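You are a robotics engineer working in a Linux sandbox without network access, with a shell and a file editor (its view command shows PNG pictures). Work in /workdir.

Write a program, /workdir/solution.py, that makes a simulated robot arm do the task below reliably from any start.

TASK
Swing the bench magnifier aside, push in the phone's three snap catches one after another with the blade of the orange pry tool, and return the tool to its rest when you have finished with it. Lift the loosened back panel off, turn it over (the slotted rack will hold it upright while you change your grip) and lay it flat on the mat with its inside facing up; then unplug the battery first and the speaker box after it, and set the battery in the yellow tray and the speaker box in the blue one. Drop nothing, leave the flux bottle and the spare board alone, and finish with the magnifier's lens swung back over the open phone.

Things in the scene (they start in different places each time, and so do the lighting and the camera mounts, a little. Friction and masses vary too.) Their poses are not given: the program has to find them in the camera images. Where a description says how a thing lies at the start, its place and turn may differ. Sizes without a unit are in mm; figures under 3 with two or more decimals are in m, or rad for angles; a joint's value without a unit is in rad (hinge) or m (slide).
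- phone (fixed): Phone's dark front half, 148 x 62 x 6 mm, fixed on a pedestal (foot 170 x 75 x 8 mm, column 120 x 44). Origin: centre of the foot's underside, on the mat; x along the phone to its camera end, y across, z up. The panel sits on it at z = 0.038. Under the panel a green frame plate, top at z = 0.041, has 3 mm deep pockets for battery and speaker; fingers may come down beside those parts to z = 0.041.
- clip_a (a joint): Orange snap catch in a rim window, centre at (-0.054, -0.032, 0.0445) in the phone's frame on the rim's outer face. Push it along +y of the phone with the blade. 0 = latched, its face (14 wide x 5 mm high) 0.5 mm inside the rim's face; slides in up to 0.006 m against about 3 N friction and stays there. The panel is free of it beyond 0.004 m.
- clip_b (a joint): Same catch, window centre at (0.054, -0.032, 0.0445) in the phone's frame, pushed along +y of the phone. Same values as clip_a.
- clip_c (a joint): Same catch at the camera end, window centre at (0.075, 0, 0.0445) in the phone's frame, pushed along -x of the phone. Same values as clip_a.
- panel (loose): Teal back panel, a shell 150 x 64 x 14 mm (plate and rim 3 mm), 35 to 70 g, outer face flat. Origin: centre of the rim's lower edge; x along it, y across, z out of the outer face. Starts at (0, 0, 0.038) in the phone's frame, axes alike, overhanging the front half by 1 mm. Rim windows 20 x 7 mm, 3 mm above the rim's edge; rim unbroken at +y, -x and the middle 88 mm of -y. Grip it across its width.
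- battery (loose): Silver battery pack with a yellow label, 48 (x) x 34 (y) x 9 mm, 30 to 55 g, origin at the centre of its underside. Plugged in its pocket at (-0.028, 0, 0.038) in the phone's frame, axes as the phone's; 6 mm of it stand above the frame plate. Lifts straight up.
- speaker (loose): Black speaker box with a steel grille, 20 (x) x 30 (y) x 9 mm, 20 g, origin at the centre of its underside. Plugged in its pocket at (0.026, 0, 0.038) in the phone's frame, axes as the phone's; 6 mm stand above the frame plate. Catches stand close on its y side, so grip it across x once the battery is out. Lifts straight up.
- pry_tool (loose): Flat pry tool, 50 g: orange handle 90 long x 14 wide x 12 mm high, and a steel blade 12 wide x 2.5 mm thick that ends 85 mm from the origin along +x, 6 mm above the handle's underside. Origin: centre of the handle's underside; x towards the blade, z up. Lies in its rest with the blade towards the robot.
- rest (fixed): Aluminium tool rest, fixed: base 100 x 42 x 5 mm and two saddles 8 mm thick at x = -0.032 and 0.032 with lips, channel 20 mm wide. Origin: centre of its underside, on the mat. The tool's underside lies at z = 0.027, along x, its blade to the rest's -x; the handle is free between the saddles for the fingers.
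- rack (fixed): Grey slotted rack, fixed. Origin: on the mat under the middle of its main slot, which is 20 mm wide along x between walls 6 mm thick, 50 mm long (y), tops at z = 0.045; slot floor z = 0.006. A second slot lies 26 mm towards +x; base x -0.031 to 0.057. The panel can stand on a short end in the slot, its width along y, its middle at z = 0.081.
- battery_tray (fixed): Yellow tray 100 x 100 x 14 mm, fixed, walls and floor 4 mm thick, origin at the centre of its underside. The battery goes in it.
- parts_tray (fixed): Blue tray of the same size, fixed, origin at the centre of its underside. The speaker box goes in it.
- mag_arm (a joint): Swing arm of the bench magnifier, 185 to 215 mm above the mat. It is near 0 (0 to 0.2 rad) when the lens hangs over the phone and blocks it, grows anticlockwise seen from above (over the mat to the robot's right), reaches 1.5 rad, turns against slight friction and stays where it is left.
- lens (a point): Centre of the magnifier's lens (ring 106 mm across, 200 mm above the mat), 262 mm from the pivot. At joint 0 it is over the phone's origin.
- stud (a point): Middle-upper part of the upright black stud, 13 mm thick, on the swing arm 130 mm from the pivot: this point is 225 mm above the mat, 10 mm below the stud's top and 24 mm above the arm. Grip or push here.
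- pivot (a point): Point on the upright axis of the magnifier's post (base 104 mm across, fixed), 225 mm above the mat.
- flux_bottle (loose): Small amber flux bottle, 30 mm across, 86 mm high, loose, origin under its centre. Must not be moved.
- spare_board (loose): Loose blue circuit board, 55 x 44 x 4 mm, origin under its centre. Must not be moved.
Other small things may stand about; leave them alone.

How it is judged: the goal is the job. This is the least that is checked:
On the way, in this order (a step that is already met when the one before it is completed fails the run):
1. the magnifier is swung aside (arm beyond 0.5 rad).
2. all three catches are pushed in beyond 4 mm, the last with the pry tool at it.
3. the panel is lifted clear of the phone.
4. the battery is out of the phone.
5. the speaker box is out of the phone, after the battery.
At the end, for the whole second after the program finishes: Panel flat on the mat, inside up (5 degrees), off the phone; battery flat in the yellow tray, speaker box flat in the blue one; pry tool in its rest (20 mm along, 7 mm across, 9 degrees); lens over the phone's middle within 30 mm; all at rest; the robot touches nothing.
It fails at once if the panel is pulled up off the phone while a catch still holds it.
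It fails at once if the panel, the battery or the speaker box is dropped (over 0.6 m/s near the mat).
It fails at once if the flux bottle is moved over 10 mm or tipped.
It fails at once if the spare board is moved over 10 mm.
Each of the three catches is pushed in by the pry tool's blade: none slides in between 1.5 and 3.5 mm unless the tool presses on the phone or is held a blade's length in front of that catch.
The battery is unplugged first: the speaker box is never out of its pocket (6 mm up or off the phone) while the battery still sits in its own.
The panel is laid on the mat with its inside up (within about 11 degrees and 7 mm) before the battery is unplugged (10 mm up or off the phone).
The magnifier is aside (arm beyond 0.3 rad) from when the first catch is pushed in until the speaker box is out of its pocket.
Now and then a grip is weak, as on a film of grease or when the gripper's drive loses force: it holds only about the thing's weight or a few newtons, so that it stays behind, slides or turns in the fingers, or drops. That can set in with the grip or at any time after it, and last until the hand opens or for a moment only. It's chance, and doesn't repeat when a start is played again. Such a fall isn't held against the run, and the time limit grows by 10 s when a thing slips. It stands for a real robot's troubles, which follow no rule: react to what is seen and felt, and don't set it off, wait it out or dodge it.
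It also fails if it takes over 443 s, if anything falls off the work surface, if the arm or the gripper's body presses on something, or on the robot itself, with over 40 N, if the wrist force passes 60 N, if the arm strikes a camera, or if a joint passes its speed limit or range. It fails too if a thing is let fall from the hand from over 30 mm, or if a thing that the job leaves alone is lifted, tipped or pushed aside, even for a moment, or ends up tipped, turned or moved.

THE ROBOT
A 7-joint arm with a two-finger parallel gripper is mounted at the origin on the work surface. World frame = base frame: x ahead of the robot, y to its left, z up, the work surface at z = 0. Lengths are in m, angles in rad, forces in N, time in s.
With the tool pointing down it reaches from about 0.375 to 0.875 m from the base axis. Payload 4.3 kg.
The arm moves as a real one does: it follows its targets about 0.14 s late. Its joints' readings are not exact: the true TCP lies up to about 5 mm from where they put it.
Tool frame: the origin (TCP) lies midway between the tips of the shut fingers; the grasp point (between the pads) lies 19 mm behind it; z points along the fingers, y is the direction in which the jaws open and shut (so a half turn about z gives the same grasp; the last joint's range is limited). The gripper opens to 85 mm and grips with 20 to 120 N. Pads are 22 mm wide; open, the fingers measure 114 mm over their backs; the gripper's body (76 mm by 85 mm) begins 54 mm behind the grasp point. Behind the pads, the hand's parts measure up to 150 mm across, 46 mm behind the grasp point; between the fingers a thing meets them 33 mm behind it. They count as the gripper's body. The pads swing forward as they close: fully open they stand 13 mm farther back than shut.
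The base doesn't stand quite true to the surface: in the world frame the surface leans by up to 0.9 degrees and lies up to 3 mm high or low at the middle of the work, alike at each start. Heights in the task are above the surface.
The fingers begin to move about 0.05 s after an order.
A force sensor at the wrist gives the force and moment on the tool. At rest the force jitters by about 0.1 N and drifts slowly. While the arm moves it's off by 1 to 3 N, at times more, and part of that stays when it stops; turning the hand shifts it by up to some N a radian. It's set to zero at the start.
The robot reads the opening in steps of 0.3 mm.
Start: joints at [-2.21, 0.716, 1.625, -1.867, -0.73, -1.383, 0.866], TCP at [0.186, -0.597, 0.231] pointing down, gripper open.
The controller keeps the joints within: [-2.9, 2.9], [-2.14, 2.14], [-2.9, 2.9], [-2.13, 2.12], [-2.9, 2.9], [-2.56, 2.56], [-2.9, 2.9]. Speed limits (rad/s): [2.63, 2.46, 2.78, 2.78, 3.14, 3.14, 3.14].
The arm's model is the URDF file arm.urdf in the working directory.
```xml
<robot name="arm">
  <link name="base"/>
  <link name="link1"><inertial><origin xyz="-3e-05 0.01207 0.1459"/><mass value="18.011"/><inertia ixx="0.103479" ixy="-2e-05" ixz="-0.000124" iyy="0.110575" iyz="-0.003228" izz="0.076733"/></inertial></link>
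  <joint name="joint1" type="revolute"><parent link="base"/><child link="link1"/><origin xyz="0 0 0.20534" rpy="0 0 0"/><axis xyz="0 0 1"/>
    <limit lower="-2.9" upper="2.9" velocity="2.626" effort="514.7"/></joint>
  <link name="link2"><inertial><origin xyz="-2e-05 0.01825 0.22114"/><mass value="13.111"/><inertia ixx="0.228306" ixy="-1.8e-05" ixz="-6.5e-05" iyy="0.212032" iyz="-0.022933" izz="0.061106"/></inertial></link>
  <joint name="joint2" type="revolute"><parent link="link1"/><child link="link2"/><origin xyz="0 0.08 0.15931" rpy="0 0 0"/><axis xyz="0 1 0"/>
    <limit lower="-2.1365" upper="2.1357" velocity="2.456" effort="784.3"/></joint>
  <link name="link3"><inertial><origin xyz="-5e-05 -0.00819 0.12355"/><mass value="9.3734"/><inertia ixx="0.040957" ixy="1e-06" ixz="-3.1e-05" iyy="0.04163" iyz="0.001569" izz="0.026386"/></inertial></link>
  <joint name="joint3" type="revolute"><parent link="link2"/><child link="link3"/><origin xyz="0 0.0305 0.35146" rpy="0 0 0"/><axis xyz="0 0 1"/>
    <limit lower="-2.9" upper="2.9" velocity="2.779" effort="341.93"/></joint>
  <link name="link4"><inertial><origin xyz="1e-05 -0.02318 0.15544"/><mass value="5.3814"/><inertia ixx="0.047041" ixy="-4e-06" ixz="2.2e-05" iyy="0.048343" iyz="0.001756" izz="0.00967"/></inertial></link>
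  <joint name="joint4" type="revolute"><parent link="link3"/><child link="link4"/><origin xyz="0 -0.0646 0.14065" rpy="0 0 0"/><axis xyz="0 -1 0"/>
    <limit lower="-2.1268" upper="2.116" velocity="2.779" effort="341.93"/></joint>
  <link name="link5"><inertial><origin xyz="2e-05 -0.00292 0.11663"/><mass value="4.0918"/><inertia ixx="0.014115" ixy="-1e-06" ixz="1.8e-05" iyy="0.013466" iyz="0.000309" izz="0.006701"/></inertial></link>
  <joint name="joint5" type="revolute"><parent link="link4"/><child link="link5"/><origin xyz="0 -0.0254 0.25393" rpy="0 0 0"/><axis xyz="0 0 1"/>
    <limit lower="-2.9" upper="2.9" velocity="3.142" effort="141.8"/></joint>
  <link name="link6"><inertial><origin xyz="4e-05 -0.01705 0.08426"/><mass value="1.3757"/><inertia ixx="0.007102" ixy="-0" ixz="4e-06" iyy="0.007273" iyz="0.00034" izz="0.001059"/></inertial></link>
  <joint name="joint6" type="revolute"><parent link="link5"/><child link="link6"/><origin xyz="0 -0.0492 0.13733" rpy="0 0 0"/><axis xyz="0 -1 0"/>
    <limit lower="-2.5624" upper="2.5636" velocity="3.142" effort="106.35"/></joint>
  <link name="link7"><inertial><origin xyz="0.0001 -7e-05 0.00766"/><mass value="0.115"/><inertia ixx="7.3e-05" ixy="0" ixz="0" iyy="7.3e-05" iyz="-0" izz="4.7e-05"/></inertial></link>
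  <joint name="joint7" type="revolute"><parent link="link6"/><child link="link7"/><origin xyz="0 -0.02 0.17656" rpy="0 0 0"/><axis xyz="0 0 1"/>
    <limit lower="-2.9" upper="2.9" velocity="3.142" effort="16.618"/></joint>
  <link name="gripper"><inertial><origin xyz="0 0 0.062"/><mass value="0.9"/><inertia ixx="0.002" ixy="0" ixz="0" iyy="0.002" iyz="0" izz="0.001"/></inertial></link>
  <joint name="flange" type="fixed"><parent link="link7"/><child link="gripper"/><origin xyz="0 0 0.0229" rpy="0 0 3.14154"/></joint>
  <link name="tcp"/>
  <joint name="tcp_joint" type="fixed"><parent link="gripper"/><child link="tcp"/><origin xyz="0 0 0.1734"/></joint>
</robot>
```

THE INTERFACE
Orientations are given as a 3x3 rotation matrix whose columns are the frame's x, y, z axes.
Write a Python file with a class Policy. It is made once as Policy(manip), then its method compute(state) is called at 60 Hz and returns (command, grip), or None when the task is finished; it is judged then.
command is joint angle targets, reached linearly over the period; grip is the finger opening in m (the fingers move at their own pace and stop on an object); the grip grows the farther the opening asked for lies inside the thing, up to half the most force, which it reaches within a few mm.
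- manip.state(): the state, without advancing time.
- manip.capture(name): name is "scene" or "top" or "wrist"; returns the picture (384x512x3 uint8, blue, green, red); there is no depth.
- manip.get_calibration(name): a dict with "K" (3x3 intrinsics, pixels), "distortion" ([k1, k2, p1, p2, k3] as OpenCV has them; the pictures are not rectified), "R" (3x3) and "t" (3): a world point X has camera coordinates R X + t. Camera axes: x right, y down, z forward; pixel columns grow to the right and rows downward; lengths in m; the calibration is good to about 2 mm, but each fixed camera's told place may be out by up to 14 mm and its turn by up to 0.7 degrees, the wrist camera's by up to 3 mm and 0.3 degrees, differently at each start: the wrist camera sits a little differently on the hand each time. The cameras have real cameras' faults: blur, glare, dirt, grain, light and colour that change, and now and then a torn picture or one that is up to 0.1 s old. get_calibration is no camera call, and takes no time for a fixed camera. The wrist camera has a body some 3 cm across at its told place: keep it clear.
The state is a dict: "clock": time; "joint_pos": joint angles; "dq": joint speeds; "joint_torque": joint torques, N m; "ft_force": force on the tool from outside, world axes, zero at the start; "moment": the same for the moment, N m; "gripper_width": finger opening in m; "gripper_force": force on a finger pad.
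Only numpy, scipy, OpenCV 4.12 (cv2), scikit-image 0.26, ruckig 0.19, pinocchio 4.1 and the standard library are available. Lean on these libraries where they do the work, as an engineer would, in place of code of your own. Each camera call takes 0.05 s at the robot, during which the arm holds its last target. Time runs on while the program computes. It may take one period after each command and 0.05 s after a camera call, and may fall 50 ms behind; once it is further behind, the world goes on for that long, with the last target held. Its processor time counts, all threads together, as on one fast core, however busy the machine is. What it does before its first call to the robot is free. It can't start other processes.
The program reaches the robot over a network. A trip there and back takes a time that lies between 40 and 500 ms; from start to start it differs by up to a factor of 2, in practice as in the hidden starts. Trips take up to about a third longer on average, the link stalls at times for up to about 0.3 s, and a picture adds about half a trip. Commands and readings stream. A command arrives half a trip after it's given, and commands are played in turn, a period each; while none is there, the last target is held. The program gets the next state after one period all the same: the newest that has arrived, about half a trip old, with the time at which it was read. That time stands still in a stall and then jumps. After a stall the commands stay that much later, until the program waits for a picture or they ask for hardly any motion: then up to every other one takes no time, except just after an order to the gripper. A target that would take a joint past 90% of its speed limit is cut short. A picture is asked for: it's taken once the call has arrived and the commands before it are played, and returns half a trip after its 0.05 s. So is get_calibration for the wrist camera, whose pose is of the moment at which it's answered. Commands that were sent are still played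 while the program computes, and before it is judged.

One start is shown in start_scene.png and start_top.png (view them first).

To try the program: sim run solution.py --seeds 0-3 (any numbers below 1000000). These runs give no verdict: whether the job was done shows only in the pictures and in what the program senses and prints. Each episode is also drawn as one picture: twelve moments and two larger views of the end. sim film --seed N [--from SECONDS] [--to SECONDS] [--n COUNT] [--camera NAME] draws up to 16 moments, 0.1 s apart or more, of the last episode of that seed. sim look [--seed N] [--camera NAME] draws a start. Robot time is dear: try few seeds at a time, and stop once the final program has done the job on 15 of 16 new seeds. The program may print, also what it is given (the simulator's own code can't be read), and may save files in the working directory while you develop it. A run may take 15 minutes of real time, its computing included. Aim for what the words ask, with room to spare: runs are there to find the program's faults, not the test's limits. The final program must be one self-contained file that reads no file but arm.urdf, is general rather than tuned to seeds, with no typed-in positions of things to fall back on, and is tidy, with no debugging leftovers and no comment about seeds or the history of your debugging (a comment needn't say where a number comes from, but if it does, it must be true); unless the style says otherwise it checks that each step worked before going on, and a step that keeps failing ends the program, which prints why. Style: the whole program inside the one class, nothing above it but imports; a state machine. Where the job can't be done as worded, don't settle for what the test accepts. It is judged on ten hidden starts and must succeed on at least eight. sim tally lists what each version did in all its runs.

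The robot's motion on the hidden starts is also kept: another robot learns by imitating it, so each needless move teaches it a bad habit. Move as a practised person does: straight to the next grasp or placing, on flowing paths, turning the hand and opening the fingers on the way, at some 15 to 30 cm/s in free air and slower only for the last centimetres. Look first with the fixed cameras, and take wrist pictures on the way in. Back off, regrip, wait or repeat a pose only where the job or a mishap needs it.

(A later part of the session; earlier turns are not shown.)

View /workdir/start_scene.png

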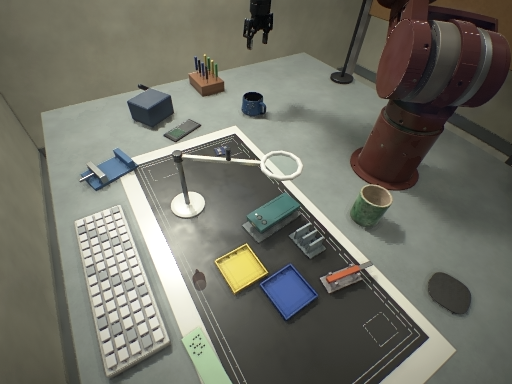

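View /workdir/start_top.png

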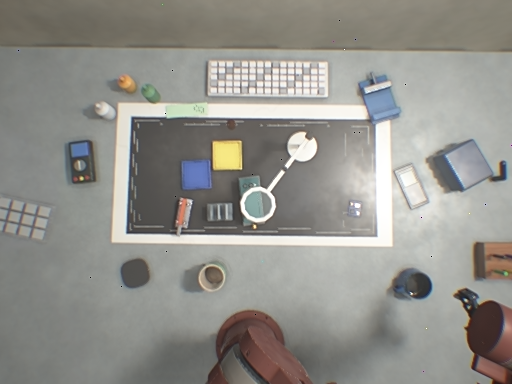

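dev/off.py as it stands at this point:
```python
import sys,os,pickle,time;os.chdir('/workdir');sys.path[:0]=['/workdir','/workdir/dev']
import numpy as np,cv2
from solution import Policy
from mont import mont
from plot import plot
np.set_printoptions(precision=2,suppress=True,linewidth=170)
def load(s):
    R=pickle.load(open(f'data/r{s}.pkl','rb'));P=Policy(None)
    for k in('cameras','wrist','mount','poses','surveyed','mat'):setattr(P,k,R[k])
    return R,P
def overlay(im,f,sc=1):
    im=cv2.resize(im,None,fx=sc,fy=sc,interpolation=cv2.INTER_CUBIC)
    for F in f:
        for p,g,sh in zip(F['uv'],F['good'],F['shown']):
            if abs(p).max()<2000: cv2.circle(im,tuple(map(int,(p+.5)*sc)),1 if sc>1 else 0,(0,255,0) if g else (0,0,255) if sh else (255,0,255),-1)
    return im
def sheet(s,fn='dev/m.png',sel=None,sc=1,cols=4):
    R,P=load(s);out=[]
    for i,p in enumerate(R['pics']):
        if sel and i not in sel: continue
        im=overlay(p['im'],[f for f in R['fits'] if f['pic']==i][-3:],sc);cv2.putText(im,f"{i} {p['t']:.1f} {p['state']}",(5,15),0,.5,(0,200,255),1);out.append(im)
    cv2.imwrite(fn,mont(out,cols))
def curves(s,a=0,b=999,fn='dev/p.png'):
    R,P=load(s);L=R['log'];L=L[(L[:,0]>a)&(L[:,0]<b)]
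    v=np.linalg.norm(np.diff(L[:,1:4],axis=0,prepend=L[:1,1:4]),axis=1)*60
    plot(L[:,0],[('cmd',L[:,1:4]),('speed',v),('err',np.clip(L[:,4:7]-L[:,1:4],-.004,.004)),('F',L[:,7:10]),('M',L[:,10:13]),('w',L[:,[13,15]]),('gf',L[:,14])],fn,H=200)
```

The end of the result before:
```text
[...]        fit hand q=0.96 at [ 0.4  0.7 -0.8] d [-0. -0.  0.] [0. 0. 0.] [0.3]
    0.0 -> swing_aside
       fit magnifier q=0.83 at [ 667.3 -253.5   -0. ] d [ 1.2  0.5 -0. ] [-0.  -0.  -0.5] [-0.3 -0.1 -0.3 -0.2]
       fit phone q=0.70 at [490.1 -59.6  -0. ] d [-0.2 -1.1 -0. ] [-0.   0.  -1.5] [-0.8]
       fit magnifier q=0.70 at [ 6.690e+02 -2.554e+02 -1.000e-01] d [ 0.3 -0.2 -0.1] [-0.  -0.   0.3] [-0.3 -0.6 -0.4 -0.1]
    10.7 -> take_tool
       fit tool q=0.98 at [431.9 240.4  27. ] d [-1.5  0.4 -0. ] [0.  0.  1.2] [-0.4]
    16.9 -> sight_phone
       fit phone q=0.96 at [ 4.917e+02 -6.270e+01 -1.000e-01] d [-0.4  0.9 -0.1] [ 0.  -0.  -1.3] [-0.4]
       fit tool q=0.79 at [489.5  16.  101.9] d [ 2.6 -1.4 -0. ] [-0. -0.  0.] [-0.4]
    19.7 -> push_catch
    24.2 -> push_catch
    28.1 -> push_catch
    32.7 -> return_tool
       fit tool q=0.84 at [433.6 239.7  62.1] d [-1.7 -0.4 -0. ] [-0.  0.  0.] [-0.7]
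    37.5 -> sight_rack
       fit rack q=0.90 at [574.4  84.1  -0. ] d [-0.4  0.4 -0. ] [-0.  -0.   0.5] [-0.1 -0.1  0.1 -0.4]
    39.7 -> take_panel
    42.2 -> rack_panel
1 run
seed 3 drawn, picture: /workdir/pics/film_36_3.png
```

```bash
cd /workdir/dev; python -c "
from off import *
sheet(3);curves(3,14,44)"
```

View /workdir/dev/p.png

View /workdir/dev/m.png

View /workdir/pics/film_36_3.png

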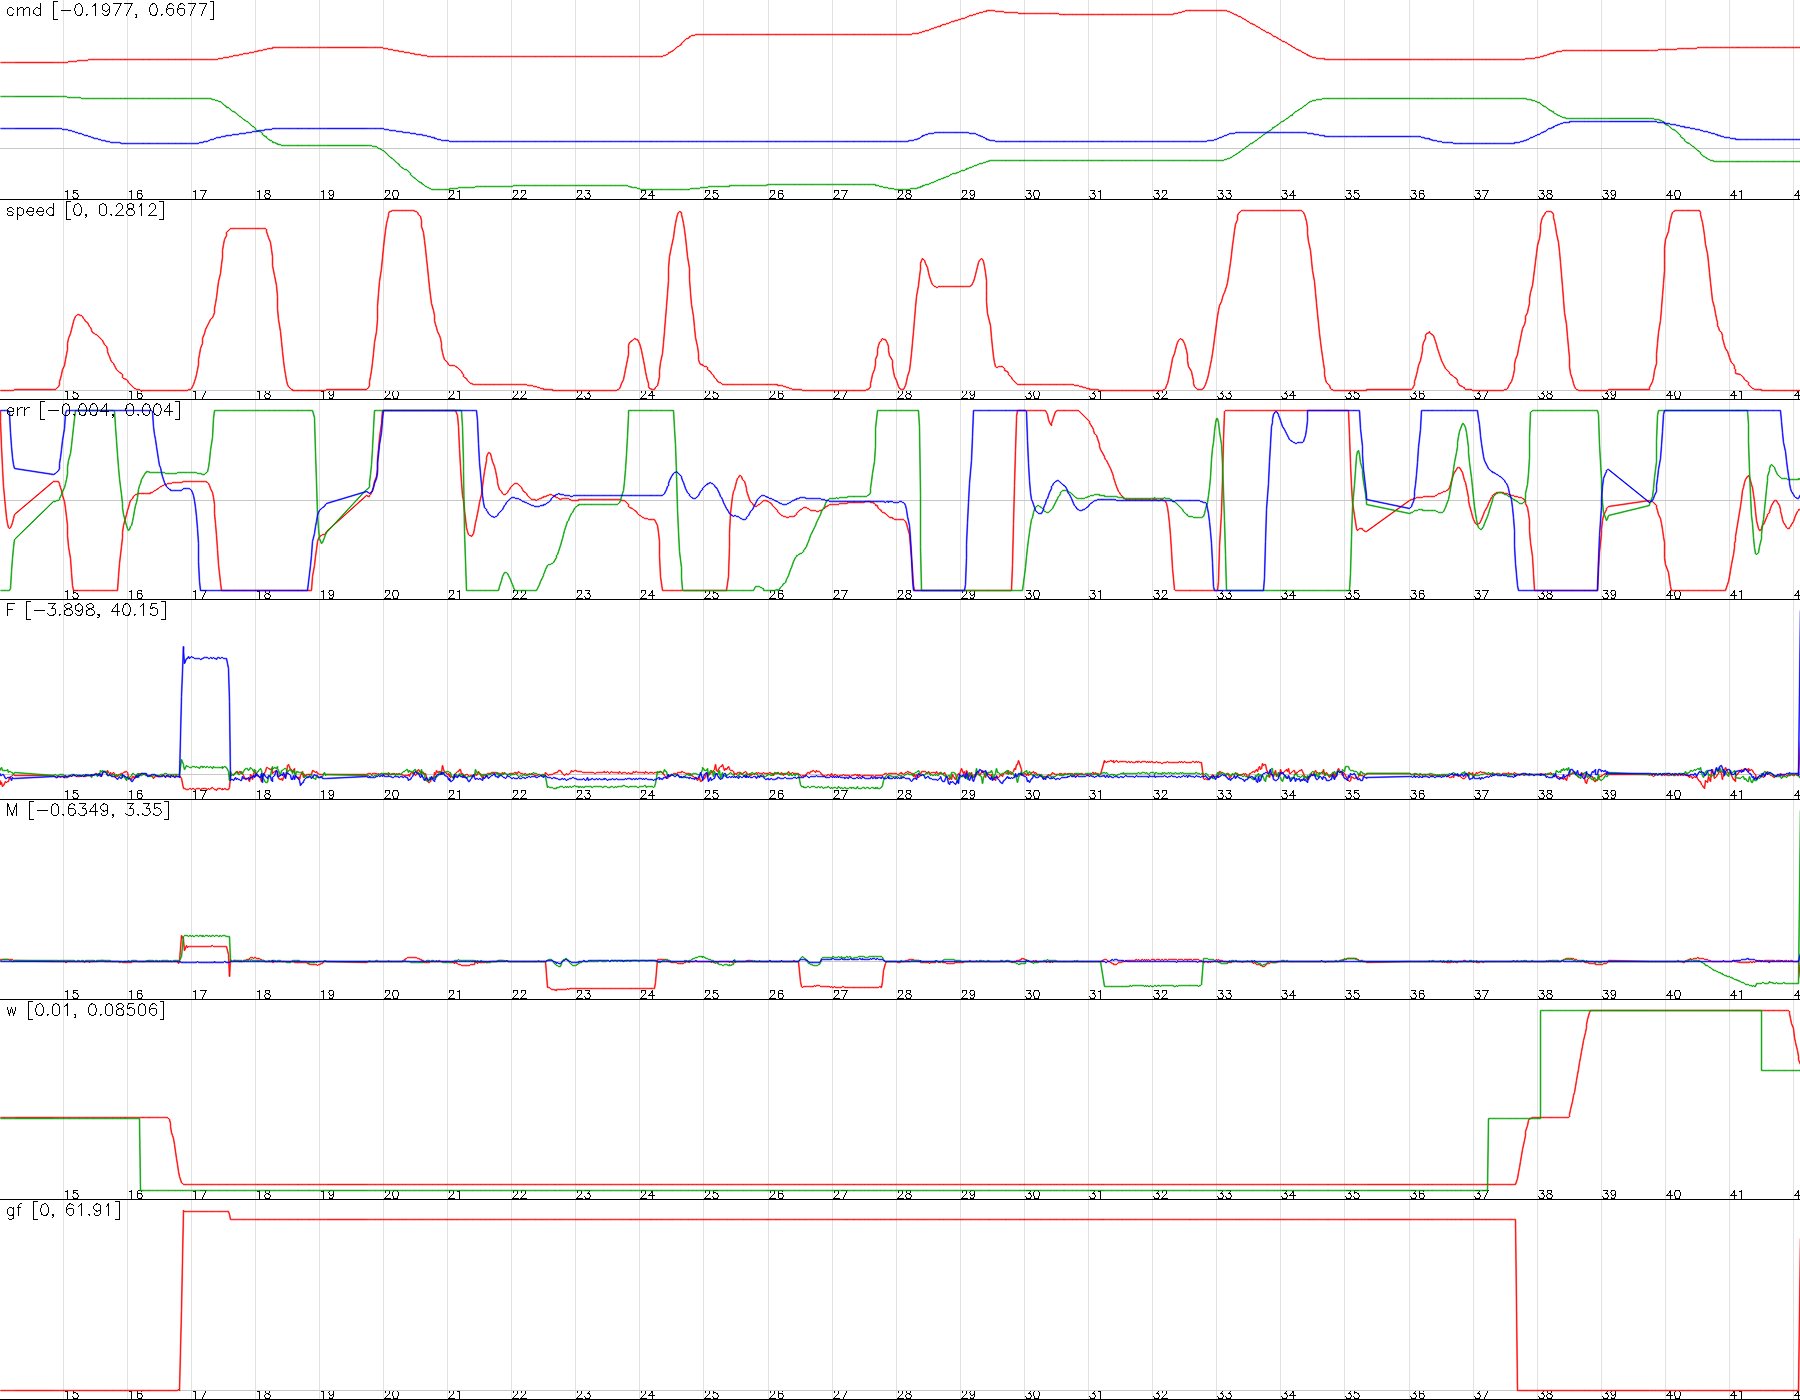

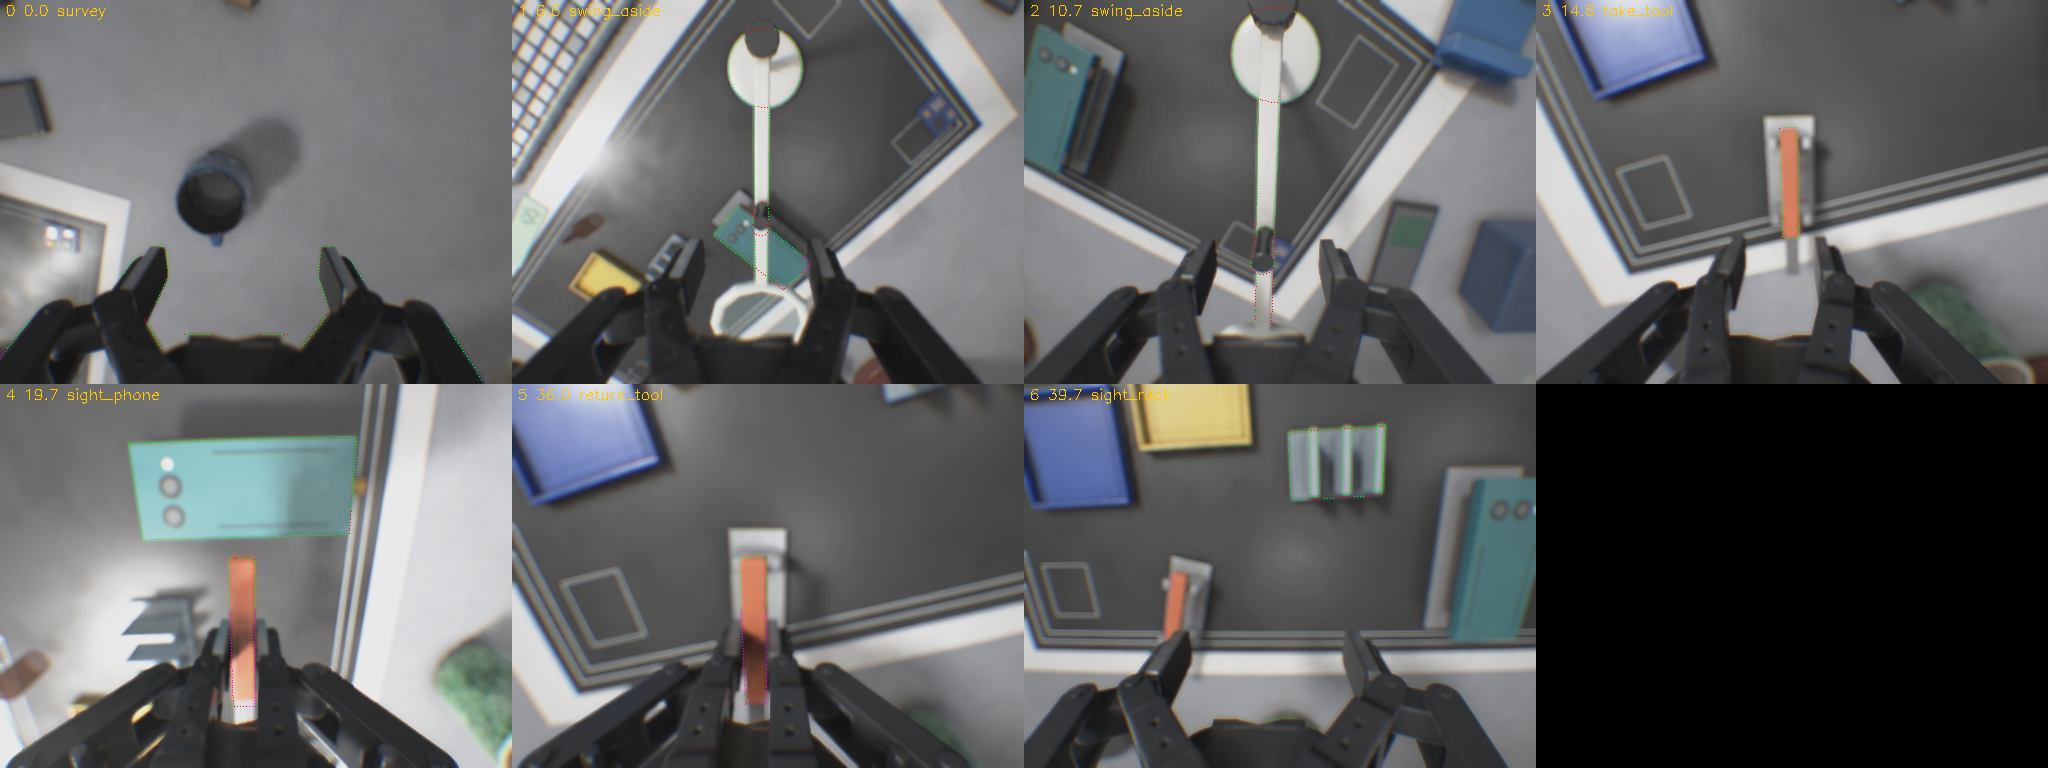

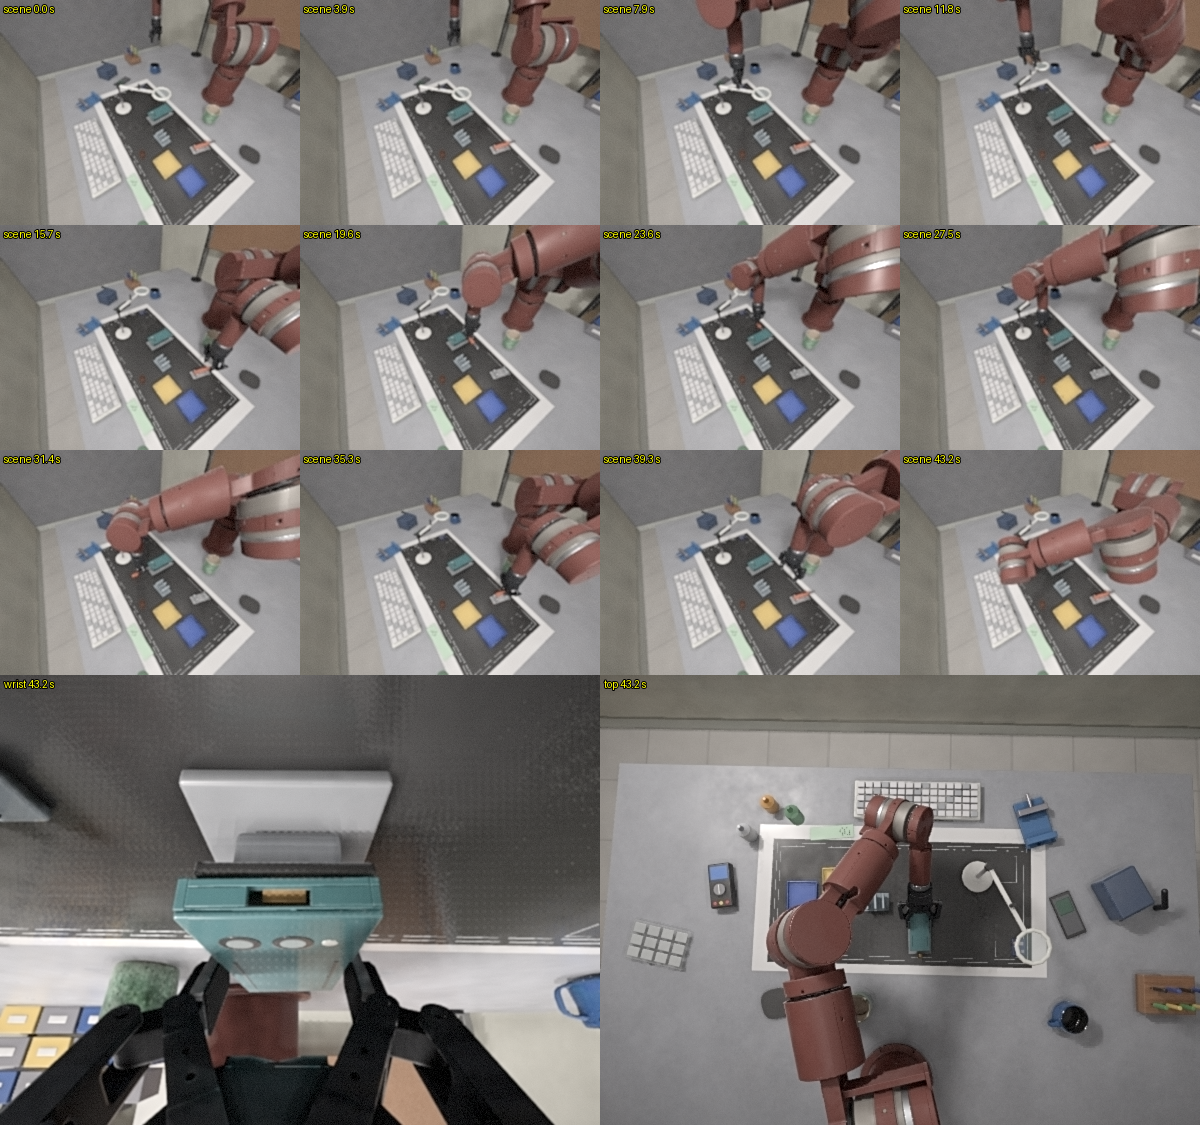

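```bash
cd /workdir/dev; python -c "
from off import *
R,P=load(3);out=[]
for i in(3,4,5):
    p=R['pics'][i];im=p['im']
    out.append(cv2.resize(im[110:350,205:285],None,fx=5,fy=5,interpolation=cv2.INTER_CUBIC))
    out.append(overlay(im,[f for f in R['fits'] if f['pic']==i][-1:],5)[550:1750,1025:1425])
cv2.imwrite('dev/m.png',mont(out,6))
L=R['log']
for a,b,st in((16.7,16.95,1),(21.9,23.2,4),(42,43,1)):
    l=L[(L[:,0]>a)&(L[:,0]<b)][::st];print(np.c_[l[:,0],l[:,1:7]*1e3,l[:,7:13],l[:,13]*1e3,l[:,14]])
print(R['pics'][4]['in_hand']*1e3,R['pics'][5]['in_hand']*1e3)
"
```

View /workdir/dev/m.png

```text
[[ 16.71 429.   241.07  25.   429.75 242.24  25.43  -0.5   -0.21  -0.53  -0.01   0.    -0.    32.93   0.  ]
 [ 16.72 429.   241.07  25.   429.76 242.24  25.43  -0.38  -0.14  -0.67  -0.01   0.02  -0.    31.56   0.  ]
 [ 16.73 429.   241.07  25.   429.76 242.25  25.43  -0.51  -0.12  -0.82  -0.     0.01  -0.    29.16   0.  ]
 [ 16.77 429.   241.07  25.   429.77 242.26  25.43  -0.36  -0.11  -0.68  -0.01   0.01   0.    22.98   0.  ]
 [ 16.79 429.   241.07  25.   429.77 242.27  25.43  -0.56  -0.02  -0.53  -0.01   0.01  -0.    20.58   0.  ]
 [ 16.81 429.   241.07  25.   429.77 242.28  25.42  -0.58  -0.13  -0.52  -0.06   0.03   0.    17.84   0.22]
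 [ 16.81 429.   241.07  25.   429.77 242.28  25.42  -0.58  -0.13  -0.52  -0.06   0.03   0.    17.84   0.22]
 [ 16.82 429.   241.07  25.   429.78 242.28  25.42  -0.37  -0.03  -0.73  -0.01   0.01  -0.01  15.43   0.  ]
 [ 16.84 429.   241.07  25.   429.79 242.29  25.44  -1.05   3.57  19.08   0.58   0.12  -0.03  13.03  27.24]
 [ 16.88 429.   241.07  25.   429.82 242.28  25.49  -3.43   2.38  31.27   0.47   0.54  -0.03  12.35  61.91]
 [ 16.88 429.   241.07  25.   429.82 242.29  25.5   -3.55   2.13  30.01   0.45   0.54  -0.02  12.35  61.72]
 [ 16.9  429.   241.07  25.   429.82 242.28  25.51  -3.5    1.23  26.99   0.25   0.57  -0.03  12.35  61.35]
 [ 16.93 429.   241.07  25.   429.82 242.29  25.51  -3.67   1.98  28.4    0.36   0.56  -0.02  12.35  61.52]
 [ 16.94 429.   241.07  25.   429.82 242.29  25.51  -3.84   1.91  28.21   0.31   0.57  -0.02  12.35  61.49]]
[[  21.92  442.17 -179.34   37.01  442.44 -182.57   36.89    0.01   -0.16   -0.81    0.01    0.      0.01   12.35   58.64]
 [  21.98  442.15 -178.81   37.01  442.68 -182.36   37.07    0.07   -0.34   -0.79   -0.      0.      0.     12.35   58.64]
 [  22.05  442.12 -178.28   37.01  442.84 -182.26   37.1     0.27   -0.17   -1.06   -0.01   -0.      0.     12.35   58.64]
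 [  22.12  442.1  -177.75   37.01  442.73 -181.98   37.03    0.28   -0.5    -1.15   -0.01   -0.      0.     12.35   58.64]
 [  22.19  442.08 -177.21   37.01  442.47 -181.54   36.94    0.01   -0.2    -0.79   -0.01    0.      0.     12.35   58.64]
 [  22.24  442.05 -176.69   37.01  442.27 -181.12   36.87    0.01   -0.24   -0.96   -0.01    0.      0.     12.35   58.64]
 [  22.32  442.03 -176.2    37.01  442.07 -180.43   36.77    0.02   -0.07   -0.69   -0.      0.      0.     12.35   58.64]
 [  22.38  442.01 -175.82   37.01  442.01 -179.82   36.71   -0.32    0.08   -0.81   -0.      0.      0.     12.35   58.64]
 [  22.45  442.   -175.59   37.01  442.07 -179.23   36.74   -0.34   -0.24   -0.44   -0.01    0.     -0.     12.35   58.64]
 [  22.51  441.99 -175.48   37.01  442.15 -178.72   36.81   -0.33   -0.03   -0.65    0.      0.     -0.     12.35   58.64]
 [  22.58  441.99 -175.46   37.01  442.22 -178.32   36.94   -0.07   -3.32   -0.9    -0.59    0.03    0.02   12.35   58.62]
 [  22.63  441.99 -175.46   37.01  442.21 -178.26   37.11   -0.01   -3.3    -1.09   -0.62    0.02    0.02   12.35   58.59]
 [  22.7   441.99 -175.46   37.01  442.1  -177.94   37.25    0.36   -3.28   -1.18   -0.63   -0.1    -0.04   12.35   58.57]
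 [  22.79  441.99 -175.46   37.01  442.04 -177.15   37.25    0.14   -3.01   -1.13   -0.62    0.02    0.01   12.35   58.58]
 [  22.86  441.99 -175.46   37.01  442.06 -176.55   37.2     0.04   -3.19   -1.5    -0.61    0.06    0.03   12.35   58.59]
 [  22.92  441.99 -175.46   37.01  442.   -176.14   37.18    0.4    -2.96   -0.96   -0.6    -0.05   -0.01   12.35   58.59]
 [  22.98  441.99 -175.46   37.01  441.98 -175.85   37.19    0.8    -2.9    -0.98   -0.61   -0.09   -0.03   12.35   58.59]
 [  23.05  441.99 -175.46   37.01  441.99 -175.67   37.2     0.54   -3.3    -1.33   -0.61   -0.04   -0.01   12.35   58.59]
 [  23.11  441.99 -175.46   37.01  442.   -175.66   37.21    0.38   -3.15   -1.24   -0.59   -0.01    0.01   12.35   58.59]
 [  23.18  441.99 -175.46   37.01  442.   -175.65   37.2     0.47   -3.16   -0.87   -0.61    0.      0.     12.35   58.59]]
[[ 42.02 487.12 -62.84  44.49 486.32 -61.94  44.63  -0.3   -0.03   0.04   0.    -0.49  -0.01  73.74   0.  ]
 [ 42.03 487.12 -62.84  44.49 486.43 -61.93  44.59  -0.21   0.18   0.04   0.    -0.48   0.    71.69   0.  ]
 [ 42.06 487.12 -62.84  44.49 486.6  -61.92  44.57  -0.37  -0.3    0.23   0.    -0.49   0.01  68.26   0.  ]
 [ 42.08 487.12 -62.84  44.49 486.68 -61.91  44.55  -0.05  -0.39   0.32   0.01  -0.49  -0.01  65.86   0.  ]
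 [ 42.08 487.12 -62.84  44.49 486.71 -61.91  44.54  -0.25  -0.34  -0.34   0.02  -0.49  -0.01  64.48   0.  ]
 [ 42.1  487.12 -62.84  44.49 486.7  -61.92  44.71   8.13  -1.04  40.15  -0.38   3.35   0.16  62.43  52.13]]
[[-1000.      -1.81     0.66     2.49]
 [   -1.81  1000.      -1.79     1.38]
 [   -0.66    -1.79 -1000.      -1.49]
 [    0.       0.       0.    1000.  ]] [[-1000.      -1.75     0.67    -0.09]
 [   -1.75  1000.      -1.79     0.02]
 [   -0.66    -1.79 -1000.      -1.49]
 [    0.       0.       0.    1000.  ]]
```

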